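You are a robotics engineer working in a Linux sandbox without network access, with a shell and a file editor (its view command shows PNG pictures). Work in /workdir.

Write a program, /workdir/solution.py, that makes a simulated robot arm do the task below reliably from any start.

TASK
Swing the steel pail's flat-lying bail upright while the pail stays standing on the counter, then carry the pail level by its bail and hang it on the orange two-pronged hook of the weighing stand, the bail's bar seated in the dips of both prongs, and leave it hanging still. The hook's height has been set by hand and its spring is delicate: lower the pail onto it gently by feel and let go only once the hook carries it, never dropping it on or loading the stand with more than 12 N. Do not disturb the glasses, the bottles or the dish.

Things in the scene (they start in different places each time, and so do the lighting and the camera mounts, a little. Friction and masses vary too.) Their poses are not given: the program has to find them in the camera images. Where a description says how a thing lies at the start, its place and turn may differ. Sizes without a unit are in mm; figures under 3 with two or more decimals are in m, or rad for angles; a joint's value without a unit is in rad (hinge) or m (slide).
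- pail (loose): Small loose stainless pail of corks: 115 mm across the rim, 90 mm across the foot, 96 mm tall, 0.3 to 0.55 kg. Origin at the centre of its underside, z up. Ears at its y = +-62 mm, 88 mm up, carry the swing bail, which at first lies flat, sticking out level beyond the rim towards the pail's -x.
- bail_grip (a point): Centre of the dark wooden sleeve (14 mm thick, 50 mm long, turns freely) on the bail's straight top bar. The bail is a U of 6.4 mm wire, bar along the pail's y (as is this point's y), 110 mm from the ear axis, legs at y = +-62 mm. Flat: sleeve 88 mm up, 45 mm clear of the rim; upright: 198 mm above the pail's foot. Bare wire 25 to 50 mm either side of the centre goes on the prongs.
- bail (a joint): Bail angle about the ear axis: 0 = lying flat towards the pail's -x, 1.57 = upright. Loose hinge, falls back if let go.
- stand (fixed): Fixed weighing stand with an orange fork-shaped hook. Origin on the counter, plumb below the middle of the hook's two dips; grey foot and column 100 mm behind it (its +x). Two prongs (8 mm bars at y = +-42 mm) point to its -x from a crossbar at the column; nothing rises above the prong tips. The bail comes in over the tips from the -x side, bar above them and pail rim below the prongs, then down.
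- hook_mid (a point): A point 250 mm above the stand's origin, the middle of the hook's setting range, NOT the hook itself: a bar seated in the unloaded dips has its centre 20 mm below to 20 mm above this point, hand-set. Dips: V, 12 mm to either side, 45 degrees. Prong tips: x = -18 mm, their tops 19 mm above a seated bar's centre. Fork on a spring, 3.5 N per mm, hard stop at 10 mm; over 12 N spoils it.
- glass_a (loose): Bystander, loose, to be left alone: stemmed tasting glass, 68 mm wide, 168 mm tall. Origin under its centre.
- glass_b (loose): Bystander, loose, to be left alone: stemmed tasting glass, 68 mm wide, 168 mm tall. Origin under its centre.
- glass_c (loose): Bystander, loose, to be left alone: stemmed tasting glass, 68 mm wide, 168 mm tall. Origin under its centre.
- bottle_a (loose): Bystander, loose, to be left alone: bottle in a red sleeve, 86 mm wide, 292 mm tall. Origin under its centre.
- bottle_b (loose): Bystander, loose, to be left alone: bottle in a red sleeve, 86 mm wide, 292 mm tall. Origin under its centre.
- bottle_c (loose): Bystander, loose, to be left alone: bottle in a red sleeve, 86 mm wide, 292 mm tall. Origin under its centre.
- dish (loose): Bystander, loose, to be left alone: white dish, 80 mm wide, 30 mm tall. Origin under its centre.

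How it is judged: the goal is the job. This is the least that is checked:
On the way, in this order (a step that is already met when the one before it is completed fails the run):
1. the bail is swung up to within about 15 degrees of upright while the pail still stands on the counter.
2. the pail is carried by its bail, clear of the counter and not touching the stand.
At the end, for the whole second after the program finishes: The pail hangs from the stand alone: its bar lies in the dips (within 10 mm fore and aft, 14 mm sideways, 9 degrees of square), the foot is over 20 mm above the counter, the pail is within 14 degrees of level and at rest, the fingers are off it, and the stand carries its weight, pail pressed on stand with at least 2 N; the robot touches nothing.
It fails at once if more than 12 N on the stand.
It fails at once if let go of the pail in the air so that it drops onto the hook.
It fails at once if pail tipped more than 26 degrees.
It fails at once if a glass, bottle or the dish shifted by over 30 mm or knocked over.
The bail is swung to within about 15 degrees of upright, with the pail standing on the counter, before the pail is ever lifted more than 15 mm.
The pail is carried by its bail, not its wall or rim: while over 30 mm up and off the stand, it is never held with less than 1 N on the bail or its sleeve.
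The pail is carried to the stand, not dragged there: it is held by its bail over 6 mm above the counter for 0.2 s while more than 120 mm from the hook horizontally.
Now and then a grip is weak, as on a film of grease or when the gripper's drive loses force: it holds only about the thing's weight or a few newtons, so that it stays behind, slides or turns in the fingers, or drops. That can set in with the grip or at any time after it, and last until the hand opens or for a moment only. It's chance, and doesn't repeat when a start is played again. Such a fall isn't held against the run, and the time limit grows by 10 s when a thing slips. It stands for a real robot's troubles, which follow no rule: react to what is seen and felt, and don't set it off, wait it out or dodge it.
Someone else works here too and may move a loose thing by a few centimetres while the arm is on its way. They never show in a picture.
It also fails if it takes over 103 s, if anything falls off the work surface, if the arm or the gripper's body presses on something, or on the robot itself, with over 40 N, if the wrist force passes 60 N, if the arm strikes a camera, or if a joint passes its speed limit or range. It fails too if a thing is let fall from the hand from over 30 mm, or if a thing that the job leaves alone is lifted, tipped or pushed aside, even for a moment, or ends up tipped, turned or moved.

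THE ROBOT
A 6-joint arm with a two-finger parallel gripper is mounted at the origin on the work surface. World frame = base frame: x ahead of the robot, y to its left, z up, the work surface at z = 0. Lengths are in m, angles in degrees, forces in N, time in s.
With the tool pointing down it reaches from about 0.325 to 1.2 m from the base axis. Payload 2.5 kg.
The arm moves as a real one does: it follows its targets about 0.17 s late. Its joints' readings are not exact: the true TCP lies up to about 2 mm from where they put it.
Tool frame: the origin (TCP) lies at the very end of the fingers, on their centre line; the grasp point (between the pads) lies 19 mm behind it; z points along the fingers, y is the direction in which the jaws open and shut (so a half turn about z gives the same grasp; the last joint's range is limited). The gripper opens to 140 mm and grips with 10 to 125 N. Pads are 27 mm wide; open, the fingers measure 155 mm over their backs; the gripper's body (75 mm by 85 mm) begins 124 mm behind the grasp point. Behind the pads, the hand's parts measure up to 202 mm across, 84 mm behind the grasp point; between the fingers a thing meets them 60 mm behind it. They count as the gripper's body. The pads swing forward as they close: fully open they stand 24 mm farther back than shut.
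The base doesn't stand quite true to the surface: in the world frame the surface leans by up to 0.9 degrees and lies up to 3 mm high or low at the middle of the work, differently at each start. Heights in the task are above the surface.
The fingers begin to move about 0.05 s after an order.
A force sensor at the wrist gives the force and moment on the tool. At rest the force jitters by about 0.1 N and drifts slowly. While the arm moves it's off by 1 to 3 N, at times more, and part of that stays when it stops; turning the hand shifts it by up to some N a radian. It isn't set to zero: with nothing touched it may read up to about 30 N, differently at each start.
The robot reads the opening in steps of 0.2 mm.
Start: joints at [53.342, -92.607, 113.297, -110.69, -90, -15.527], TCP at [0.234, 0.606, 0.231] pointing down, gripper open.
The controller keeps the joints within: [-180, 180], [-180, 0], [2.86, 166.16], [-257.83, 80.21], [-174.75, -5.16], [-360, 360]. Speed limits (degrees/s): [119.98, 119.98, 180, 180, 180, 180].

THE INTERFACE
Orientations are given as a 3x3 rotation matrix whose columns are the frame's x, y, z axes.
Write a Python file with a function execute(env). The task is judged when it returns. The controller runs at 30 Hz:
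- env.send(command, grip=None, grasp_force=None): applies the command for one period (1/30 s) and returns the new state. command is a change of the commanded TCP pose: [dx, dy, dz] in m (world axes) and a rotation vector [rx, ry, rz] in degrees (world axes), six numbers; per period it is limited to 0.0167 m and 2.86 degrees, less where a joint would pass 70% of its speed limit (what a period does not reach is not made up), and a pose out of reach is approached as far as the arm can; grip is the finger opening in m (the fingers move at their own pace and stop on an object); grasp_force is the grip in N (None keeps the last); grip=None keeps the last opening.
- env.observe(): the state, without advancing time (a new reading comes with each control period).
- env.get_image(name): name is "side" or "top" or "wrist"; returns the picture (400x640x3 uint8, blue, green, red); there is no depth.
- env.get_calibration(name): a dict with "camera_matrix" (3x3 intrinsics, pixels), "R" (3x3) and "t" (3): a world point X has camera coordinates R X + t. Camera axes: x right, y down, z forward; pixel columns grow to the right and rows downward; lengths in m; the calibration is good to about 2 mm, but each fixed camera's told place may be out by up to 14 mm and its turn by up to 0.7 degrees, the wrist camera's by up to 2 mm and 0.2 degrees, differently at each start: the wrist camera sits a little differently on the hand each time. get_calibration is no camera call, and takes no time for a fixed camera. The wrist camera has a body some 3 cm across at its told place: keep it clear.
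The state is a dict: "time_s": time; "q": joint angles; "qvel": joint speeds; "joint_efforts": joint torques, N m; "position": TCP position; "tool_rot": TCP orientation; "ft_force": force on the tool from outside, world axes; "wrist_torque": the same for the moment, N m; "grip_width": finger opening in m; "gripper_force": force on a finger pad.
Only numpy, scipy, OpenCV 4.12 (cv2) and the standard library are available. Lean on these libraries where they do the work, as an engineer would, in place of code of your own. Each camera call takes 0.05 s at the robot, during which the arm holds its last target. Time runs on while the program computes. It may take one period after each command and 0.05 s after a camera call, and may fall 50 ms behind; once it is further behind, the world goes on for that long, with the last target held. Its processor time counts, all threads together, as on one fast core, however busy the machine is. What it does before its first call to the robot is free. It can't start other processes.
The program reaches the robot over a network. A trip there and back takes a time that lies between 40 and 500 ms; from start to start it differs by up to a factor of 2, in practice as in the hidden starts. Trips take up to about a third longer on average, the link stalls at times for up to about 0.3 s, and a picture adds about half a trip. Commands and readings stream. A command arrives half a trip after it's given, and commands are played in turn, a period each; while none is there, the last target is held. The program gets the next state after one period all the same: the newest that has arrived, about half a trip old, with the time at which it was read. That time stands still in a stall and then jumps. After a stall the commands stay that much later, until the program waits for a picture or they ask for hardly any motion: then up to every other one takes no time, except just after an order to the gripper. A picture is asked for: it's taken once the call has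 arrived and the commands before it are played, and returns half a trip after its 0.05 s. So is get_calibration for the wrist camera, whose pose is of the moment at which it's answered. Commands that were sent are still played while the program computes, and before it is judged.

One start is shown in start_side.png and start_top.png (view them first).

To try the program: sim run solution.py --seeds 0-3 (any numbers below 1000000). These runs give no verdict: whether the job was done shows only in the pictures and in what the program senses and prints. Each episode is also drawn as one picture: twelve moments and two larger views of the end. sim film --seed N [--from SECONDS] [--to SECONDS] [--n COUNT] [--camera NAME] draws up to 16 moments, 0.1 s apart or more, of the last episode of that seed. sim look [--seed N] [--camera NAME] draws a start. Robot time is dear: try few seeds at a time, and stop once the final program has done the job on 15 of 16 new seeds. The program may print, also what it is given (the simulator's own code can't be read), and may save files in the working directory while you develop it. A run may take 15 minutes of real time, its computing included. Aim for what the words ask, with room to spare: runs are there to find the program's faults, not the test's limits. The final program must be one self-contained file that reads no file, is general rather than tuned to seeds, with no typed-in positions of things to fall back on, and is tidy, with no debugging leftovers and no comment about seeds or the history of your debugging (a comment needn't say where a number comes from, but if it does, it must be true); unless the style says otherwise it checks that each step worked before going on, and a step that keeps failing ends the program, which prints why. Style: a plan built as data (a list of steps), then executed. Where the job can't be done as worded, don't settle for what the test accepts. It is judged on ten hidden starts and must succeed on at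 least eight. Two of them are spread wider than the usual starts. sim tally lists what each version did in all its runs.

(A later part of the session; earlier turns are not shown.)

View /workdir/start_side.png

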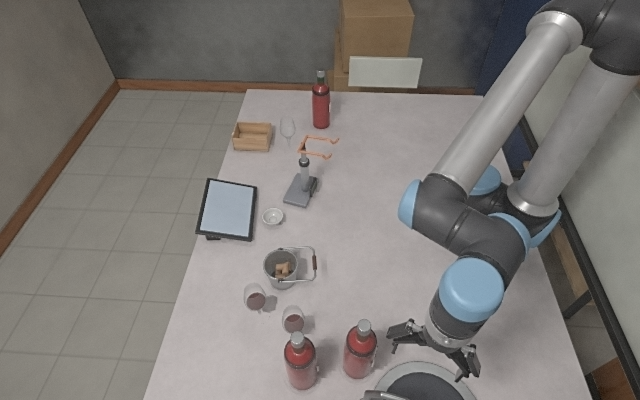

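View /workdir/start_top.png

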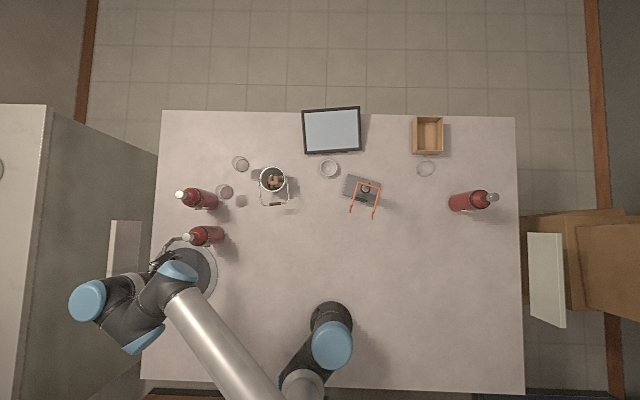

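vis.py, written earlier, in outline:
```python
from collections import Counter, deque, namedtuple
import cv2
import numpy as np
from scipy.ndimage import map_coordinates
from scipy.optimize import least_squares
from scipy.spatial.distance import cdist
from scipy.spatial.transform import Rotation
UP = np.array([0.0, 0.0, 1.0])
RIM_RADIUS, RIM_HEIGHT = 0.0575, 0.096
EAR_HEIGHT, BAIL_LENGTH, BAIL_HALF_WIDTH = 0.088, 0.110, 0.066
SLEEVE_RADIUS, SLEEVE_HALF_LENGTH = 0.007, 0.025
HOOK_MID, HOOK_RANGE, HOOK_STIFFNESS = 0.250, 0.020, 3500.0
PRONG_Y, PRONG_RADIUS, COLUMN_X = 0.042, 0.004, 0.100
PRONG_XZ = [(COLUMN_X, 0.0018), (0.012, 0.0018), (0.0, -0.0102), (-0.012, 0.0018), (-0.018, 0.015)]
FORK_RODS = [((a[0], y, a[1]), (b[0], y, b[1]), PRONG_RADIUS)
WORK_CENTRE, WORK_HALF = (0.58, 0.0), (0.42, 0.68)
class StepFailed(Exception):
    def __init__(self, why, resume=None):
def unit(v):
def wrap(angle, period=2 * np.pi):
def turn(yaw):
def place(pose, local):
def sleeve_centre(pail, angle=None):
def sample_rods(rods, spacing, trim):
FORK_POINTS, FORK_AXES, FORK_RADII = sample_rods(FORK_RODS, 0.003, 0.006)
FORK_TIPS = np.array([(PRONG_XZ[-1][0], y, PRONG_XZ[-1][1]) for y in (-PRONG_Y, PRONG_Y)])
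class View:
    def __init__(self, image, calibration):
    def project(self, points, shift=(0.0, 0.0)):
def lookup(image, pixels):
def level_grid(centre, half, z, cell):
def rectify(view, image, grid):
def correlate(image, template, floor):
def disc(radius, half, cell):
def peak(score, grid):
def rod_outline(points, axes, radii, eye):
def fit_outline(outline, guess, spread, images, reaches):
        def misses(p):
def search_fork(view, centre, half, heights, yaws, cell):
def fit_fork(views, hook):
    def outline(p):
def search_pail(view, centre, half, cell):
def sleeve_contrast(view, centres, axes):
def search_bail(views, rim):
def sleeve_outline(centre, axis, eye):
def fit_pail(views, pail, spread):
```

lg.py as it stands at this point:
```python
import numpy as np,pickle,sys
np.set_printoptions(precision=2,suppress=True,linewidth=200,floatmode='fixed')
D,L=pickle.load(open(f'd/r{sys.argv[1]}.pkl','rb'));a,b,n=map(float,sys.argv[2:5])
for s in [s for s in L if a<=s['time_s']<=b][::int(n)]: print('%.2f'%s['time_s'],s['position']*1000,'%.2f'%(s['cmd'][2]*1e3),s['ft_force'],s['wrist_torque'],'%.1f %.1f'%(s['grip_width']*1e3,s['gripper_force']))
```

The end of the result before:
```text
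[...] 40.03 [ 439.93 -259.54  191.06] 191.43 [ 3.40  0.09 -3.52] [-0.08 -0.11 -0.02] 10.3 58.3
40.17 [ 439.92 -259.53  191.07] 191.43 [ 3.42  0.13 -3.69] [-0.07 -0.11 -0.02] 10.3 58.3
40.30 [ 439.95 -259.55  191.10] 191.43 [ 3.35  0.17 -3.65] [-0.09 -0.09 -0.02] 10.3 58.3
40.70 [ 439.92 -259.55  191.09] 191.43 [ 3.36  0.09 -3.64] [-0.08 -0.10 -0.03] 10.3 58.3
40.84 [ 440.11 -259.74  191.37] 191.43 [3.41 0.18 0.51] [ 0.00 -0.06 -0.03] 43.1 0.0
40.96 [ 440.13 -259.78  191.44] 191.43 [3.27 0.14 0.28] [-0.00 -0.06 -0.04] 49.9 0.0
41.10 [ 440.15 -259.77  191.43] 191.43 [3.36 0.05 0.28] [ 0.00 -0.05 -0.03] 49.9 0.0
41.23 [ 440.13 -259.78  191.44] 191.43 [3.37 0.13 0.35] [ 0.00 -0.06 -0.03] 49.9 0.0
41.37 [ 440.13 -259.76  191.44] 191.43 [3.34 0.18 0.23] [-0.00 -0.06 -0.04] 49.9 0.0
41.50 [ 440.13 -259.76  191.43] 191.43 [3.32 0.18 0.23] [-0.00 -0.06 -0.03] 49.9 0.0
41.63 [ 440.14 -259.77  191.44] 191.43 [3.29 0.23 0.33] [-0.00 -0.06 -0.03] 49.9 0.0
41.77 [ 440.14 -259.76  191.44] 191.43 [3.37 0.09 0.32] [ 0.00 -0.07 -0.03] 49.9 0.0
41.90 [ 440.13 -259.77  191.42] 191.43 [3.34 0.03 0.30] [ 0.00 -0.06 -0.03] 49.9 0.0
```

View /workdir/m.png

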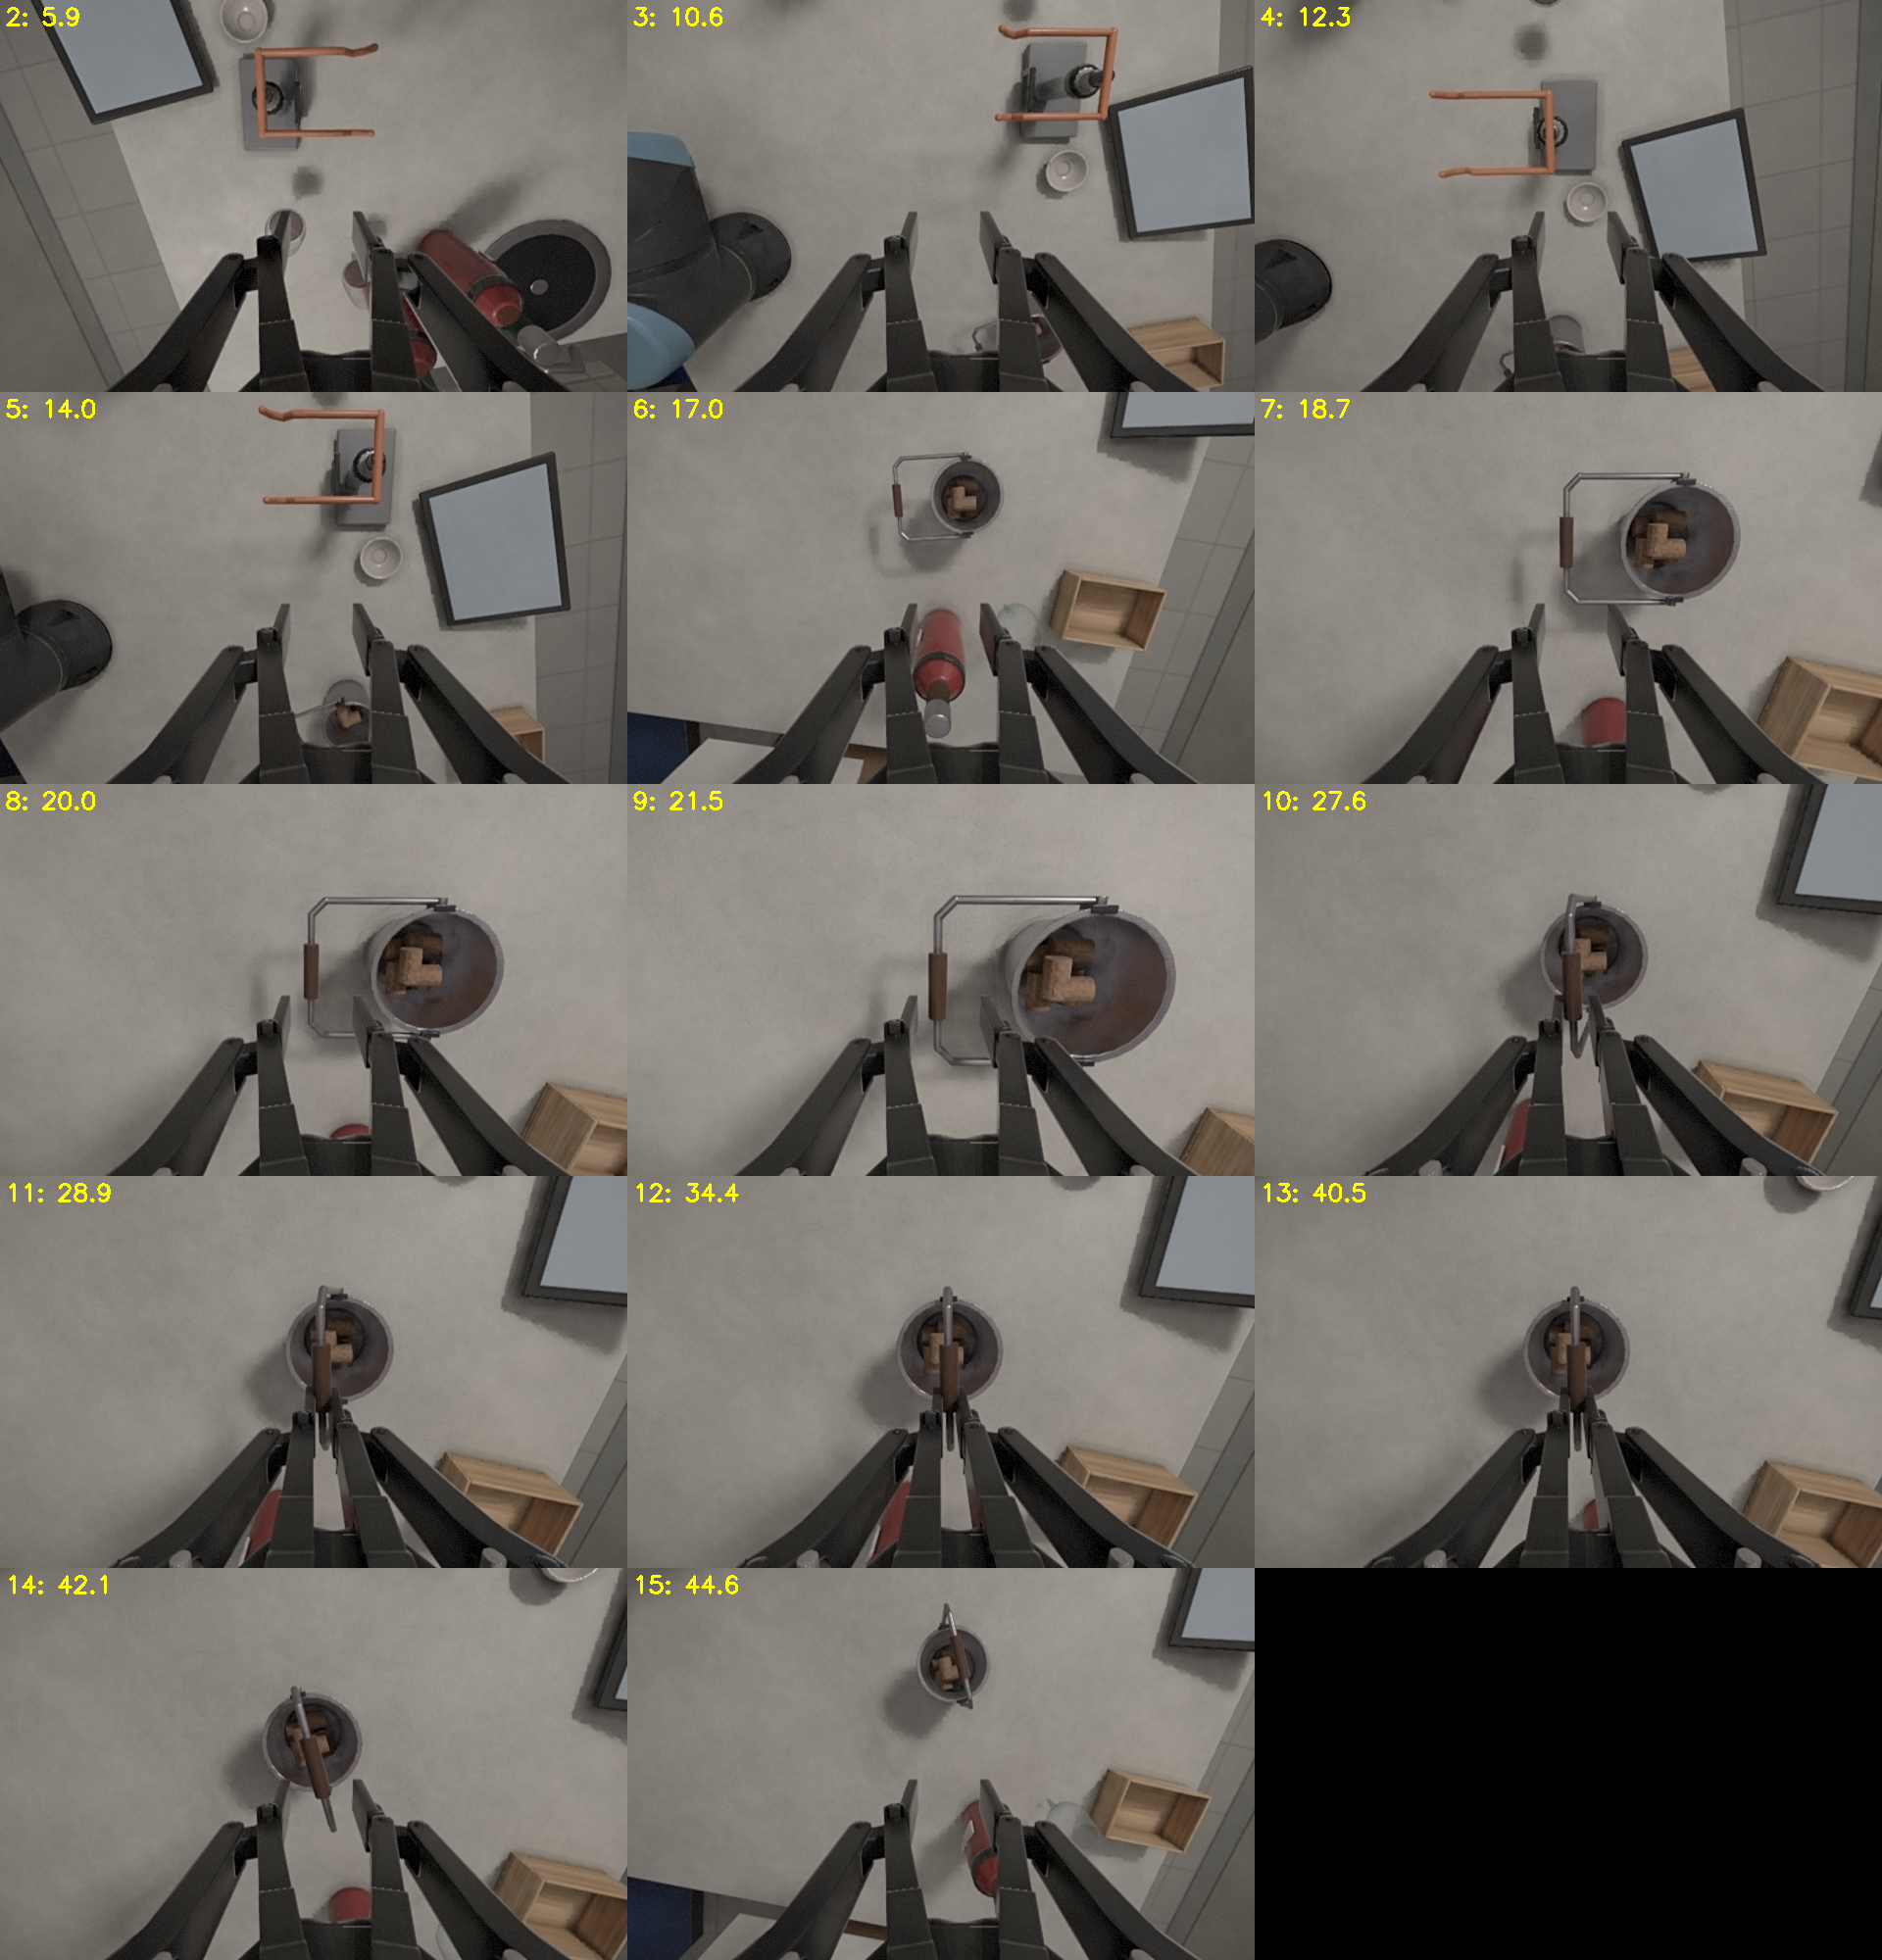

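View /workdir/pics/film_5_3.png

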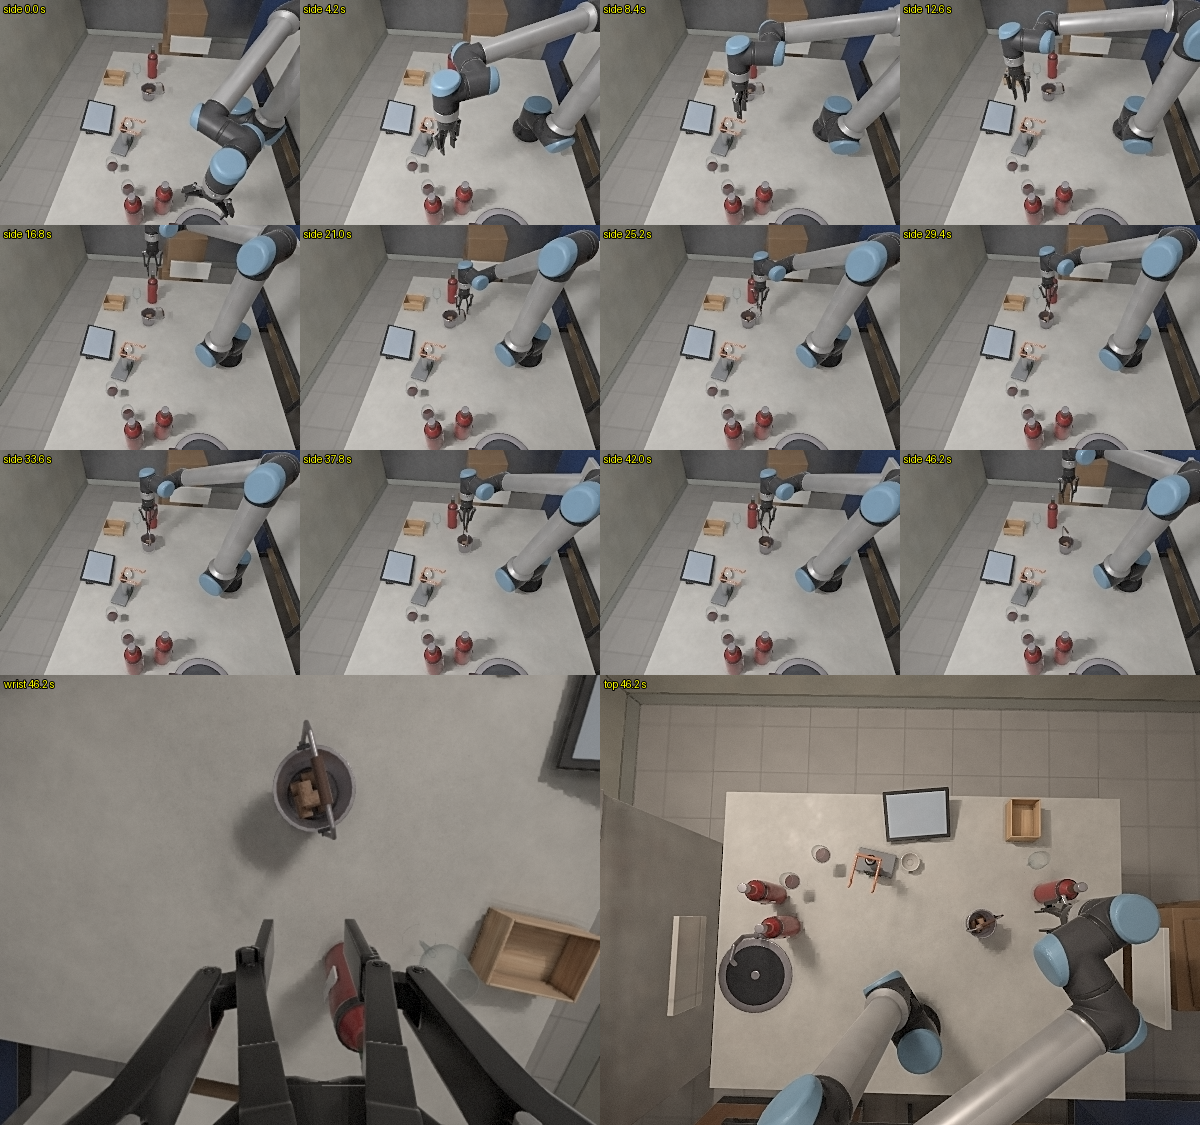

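```bash
cd /workdir; cat > t3.py <<'E'
from vis import *
import pickle
np.set_printoptions(precision=4,suppress=True,linewidth=200)
I=[];J=[]
for f,h in (('13781',[0.5098,-0.1693,0.2523,-0.265]),('43175',[0.5539,0.2119,0.2351,-0.2004])):
    D,L=pickle.load(open(f'd/r{f}.pkl','rb'));V=[View(*d[1:3]) for d in D[2:6]]
    def outline(p):
        rot = Rotation.from_euler("ZYX", p[3:6]).as_matrix()
        XZ=[(.1+p[9],.0018+p[10]),(.012+p[11],.0018+p[12]),(p[13],-.0102+p[14]),(-.012,.0018+p[15]),(-.018,.015)]
        P=[];A=[];Rr=[]
        rods=[((a[0], y, a[1]), (b[0], y, b[1]), .004,n) for y in (-.042,.042) for a, b,n in zip(XZ,XZ[1:],(25,4,4,4))]+[((XZ[0][0],-.042,XZ[0][1]),(XZ[0][0],.042,XZ[0][1]),.005+p[16],20)]
        for a,b,r,n in rods:
            a=np.array(a);b=np.array(b)
            for u in (np.linspace(.25,.75,n) if n<5 else np.linspace(.1,.9,n)): P.append(a+u*(b-a));A.append(unit(b-a));Rr.append([r])
        P,A,Rr=map(np.array,(P,A,Rr))
        tips = p[:3] + FORK_TIPS @ rot.T
        for view in V:
            points, out = rod_outline(p[:3] + P @ rot.T, A @ rot.T, Rr, view.eye)
            sight = tips - view.eye
            ahead = unit(np.cross(sight, np.cross(sight, rot[:, 0])))
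            points, out = np.vstack([points, tips + PRONG_RADIUS * ahead]), np.vstack([out, ahead])
            points = points + p[8] * out
            yield view.project(points, p[6:8]), view.project(points + 0.001 * out, p[6:8])
    p,s=fit_outline(outline,h+[0]*13,np.array([0.02, 0.02, 0.02, 0.2, 0.005, 0.005, 0.003, 0.003, 0.001]+[.005]*8),[cv2.GaussianBlur(v.orange,(0,0),.7) for v in V],(7,4,3,3))
    print(p[:9],p[9:]*1000,s)
    for d,(px,_) in zip(D[2:6],outline(p)):
        c=px.mean(0).astype(int)-[85,58];c[1]=max(c[1],0);im=cv2.resize(d[1][c[1]:c[1]+116,c[0]:c[0]+160],None,fx=3,fy=3,interpolation=cv2.INTER_CUBIC)
        for q in px: cv2.circle(im,tuple(np.int32((q-c+.5)*3)),1,(0,255,0),-1)
        I.append(im)
    J+=[D[i][1][20:260,240:560] for i in (6,7,8)]
a=np.vstack([np.hstack(I[:4]),np.hstack(I[4:])]);b=cv2.resize(np.vstack([np.hstack(J[:3]),np.hstack(J[3:])]),None,fx=2,fy=2)
cv2.imwrite('m.png',np.vstack([a,b]))
E
python3 t3.py; python3 lg.py 13781 19.5 20.6 4;python3 lg.py 43175 17.5 18.2 4
```

View /workdir/m.png

```text
[ 0.5104 -0.1695  0.2526 -0.2659 -0.0012  0.0135 -0.0001 -0.0016 -0.0003] [-0.5409 -5.5777 10.4128 -0.9175 -0.7571  4.0587 -3.7993  0.0111] [np.float64(1.0), np.float64(0.9947368421052631), np.float64(1.0), np.float64(1.0)]
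[ 0.5548  0.2118  0.2357 -0.2006 -0.003   0.0002  0.0008 -0.0001 -0.0002] [-0.9253 -6.7861 30.8982 -3.4343 11.3421  9.7503 -8.7398 -0.1568] [np.float64(0.9947368421052631), np.float64(0.9789473684210527), np.float64(1.0), np.float64(0.9894736842105263)]
19.51 [472.48 195.86 314.01] 174.81 [  0.79  -4.37 -10.20] [-0.02  0.07 -0.04] 49.9 0.0
19.66 [457.61 213.27 273.67] 155.50 [  1.10  -3.38 -10.70] [ 0.04  0.12 -0.03] 49.9 0.0
19.77 [443.19 229.71 235.34] 151.88 [  0.25  -3.48 -10.70] [ 0.10  0.16 -0.04] 49.9 0.0
19.91 [427.40 246.95 194.80] 151.88 [ -2.57  -2.10 -12.74] [ 0.17  0.22 -0.05] 49.9 0.0
20.06 [415.25 259.54 164.95] 151.88 [ -1.02  -1.95 -11.88] [ 0.17  0.23 -0.04] 49.9 0.0
20.18 [411.25 263.75 155.21] 151.88 [ -0.40  -2.01 -11.52] [ 0.13  0.20 -0.03] 49.9 0.0
20.32 [410.26 264.98 152.48] 151.88 [ -0.16  -2.90 -10.84] [ 0.09  0.16 -0.04] 49.9 0.0
17.52 [ 538.40 -369.06  331.57] 275.12 [ 3.86 -0.03  0.96] [-0.06 -0.14 -0.03] 49.9 0.0
17.65 [ 528.35 -362.15  308.49] 226.73 [ 4.36 -1.06  1.34] [-0.05 -0.14 -0.03] 49.9 0.0
17.78 [ 511.98 -350.88  270.78] 183.67 [4.41 1.13 1.12] [-0.03 -0.11 -0.02] 49.9 0.0
17.91 [ 493.32 -337.87  228.20] 157.43 [ 1.47  0.56 -1.43] [ 0.01 -0.04 -0.03] 49.9 0.0
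18.04 [ 475.26 -325.00  187.55] 150.11 [ 2.39 -0.11 -0.75] [ 0.06  0.03 -0.03] 49.9 0.0
18.18 [ 463.22 -316.28  161.02] 150.04 [ 3.58 -0.23 -1.35] [ 0.08  0.05 -0.03] 49.9 0.0
```

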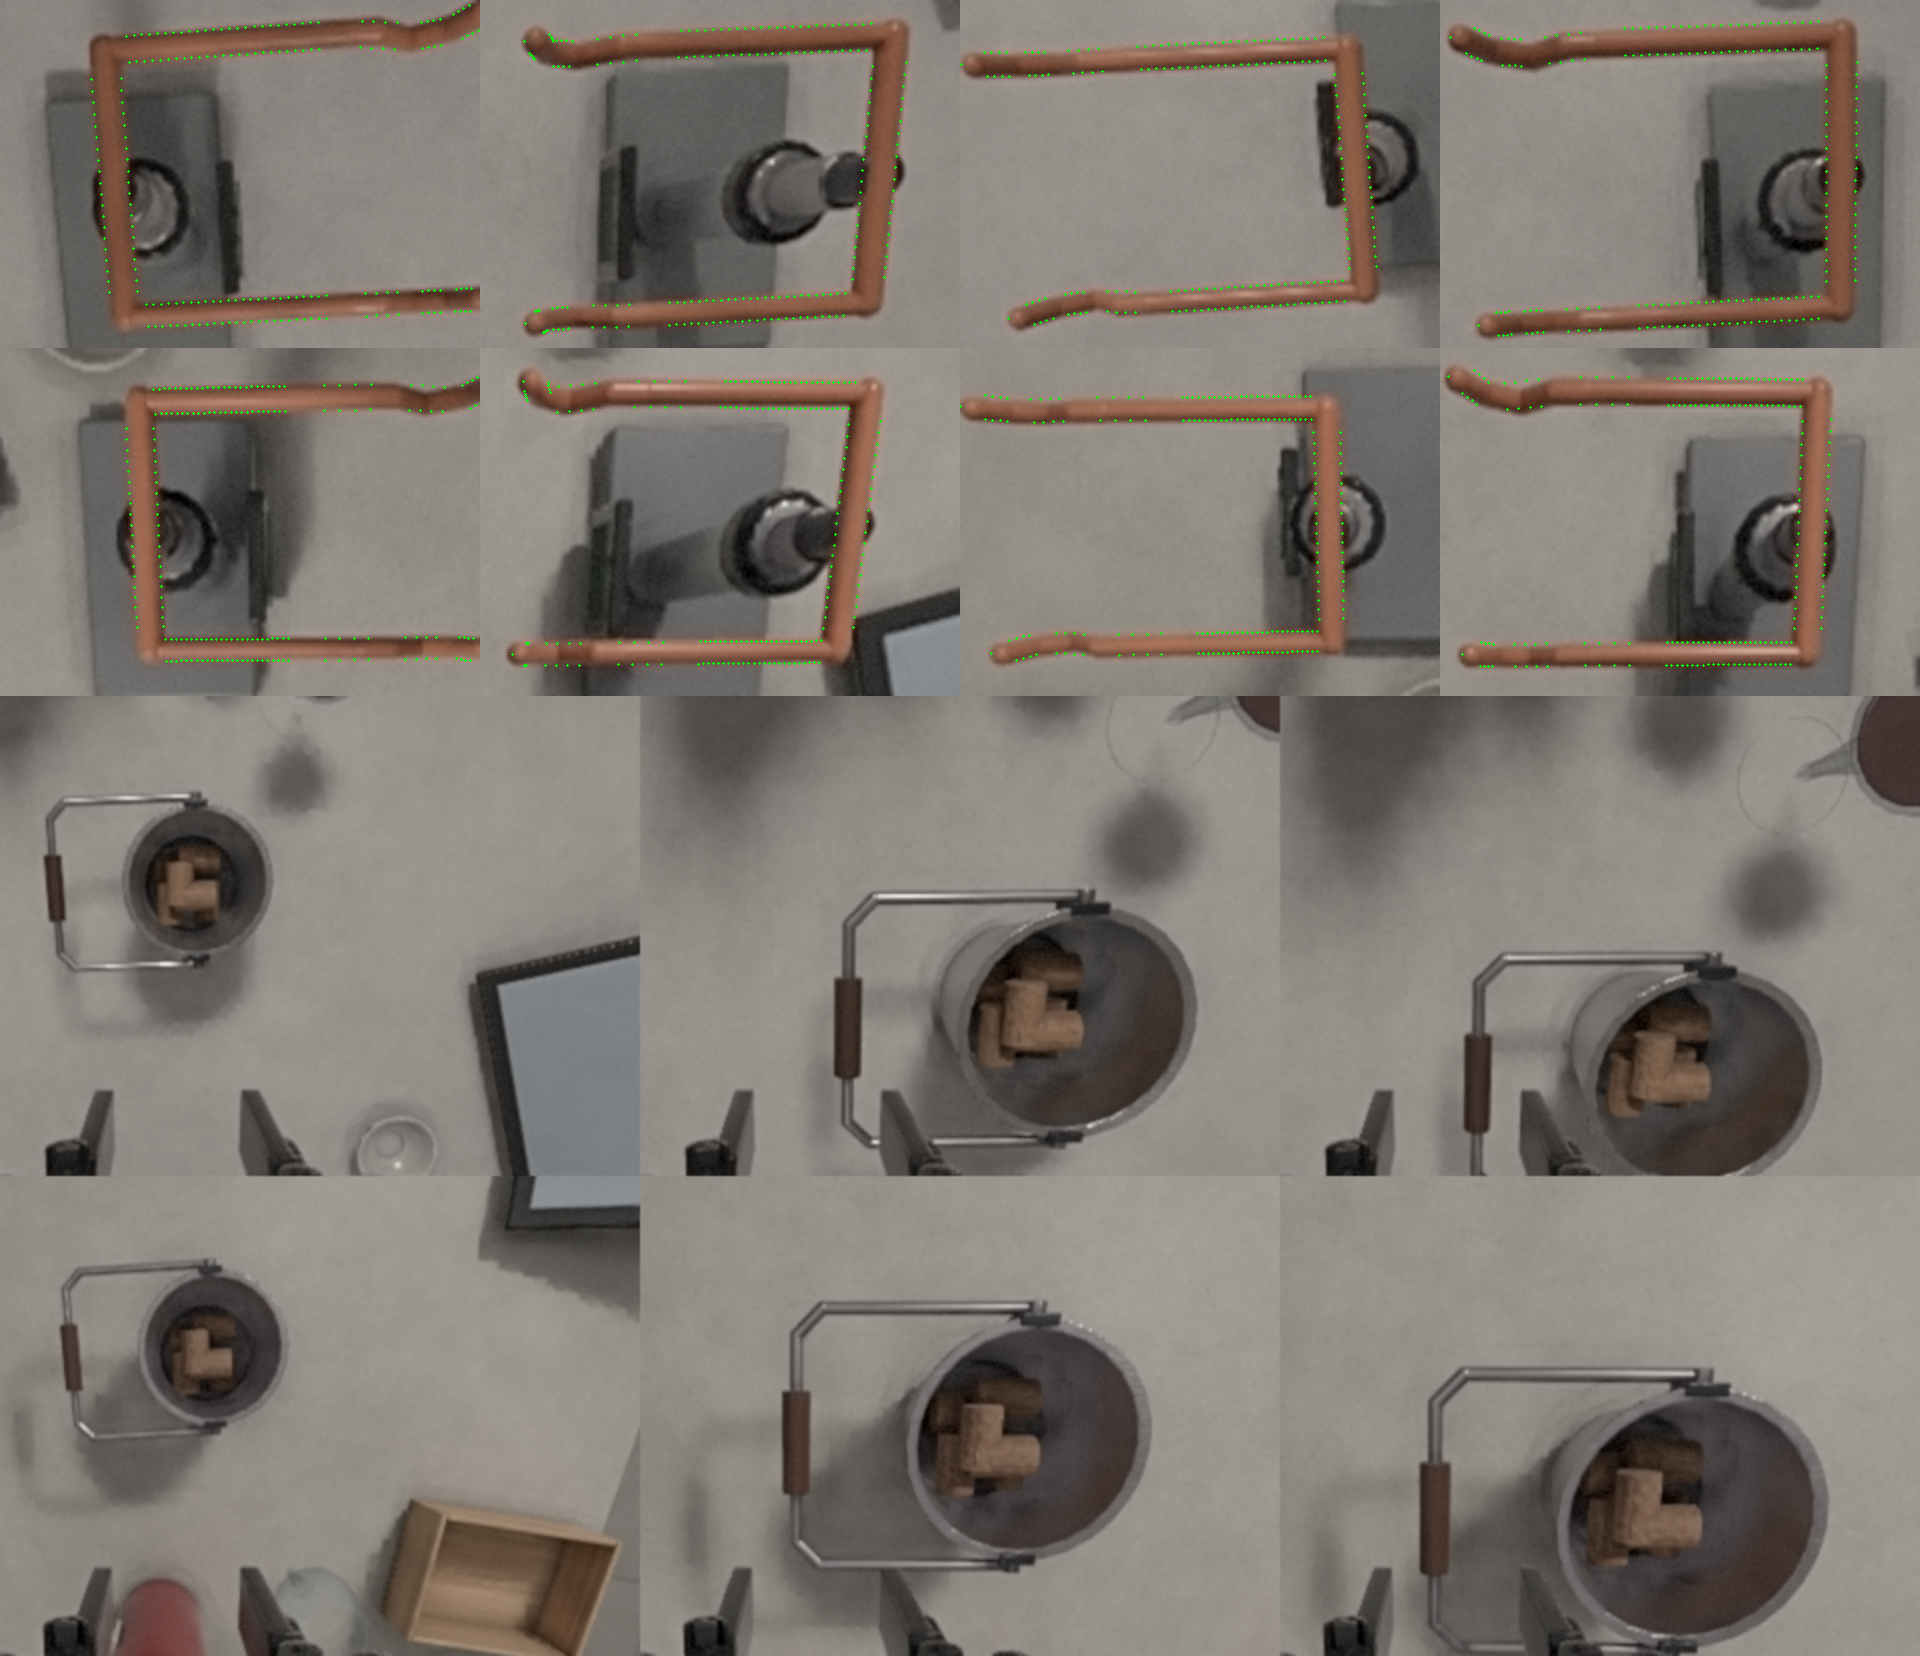

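```bash
cd /workdir; cat > t4.py <<'E'
from vis import *
import pickle
np.set_printoptions(precision=1,suppress=True,linewidth=250)
xs=np.r_[np.arange(-20,26,2),30,40,60,80,88];print(xs*1.)
for f,h,sh in (('13781',[0.5101,-0.1695,0.2526,-0.2659],(-.0001,-.0016)),('43175',[0.5544,0.2118,0.2357,-0.2006],(.0008,-.0001))):
    D,L=pickle.load(open(f'd/r{f}.pkl','rb'))
    for i,y in ((2,-.042),(5,.042)):
        v=View(*D[i][1:3]);zs=np.arange(-40,45,.5);o=[]
        for x in xs:
            w=lookup(v.orange,v.project(place(h,np.c_[zs*0+x,zs*0+y*1e3,zs]/1e3),sh));w=np.clip(w-.35*w.max(),0,.3*w.max());o.append(w@zs/w.sum())
        print(np.array(o))
E
python3 t4.py
```

```text
[-20. -18. -16. -14. -12. -10.  -8.  -6.  -4.  -2.   0.   2.   4.   6.   8.  10.  12.  14.  16.  18.  20.  22.  24.  30.  40.  60.  80.  88.]
[  6.5   7.    6.1   4.8   1.2  -3.4  -6.2  -7.6  -8.9  -9.8 -10.1  -9.6  -8.2  -6.4  -4.5  -2.9  -1.6  -0.9  -0.5  -0.5  -0.4  -0.4  -0.6  -1.2  -2.1  -3.5  -5.7  -5.9]
[10.7 11.2  9.1  5.7  1.3 -1.8 -3.6 -4.9 -6.2 -7.  -7.1 -6.4 -4.9 -3.4 -1.8 -0.3  0.6  0.9  0.8  0.8  0.9  0.9  0.8  0.5  0.3 -1.1 -2.6 -2.8]
[  5.6   5.    4.    1.8  -2.4  -5.1  -6.8  -8.1  -9.6 -10.5 -10.6 -10.1  -8.7  -6.8  -4.8  -3.3  -2.1  -1.5  -1.2  -1.3  -1.3  -1.3  -1.5  -1.7  -2.6  -4.8  -5.9  -6. ]
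[10.1  9.7  7.1  3.1 -0.6 -3.1 -4.9 -6.3 -7.7 -8.7 -8.8 -7.6 -6.1 -4.1 -2.4 -1.  -0.3 -0.2 -0.2 -0.3 -0.3 -0.2 -0.3 -0.6 -1.3 -2.6 -3.8 -4. ]
```

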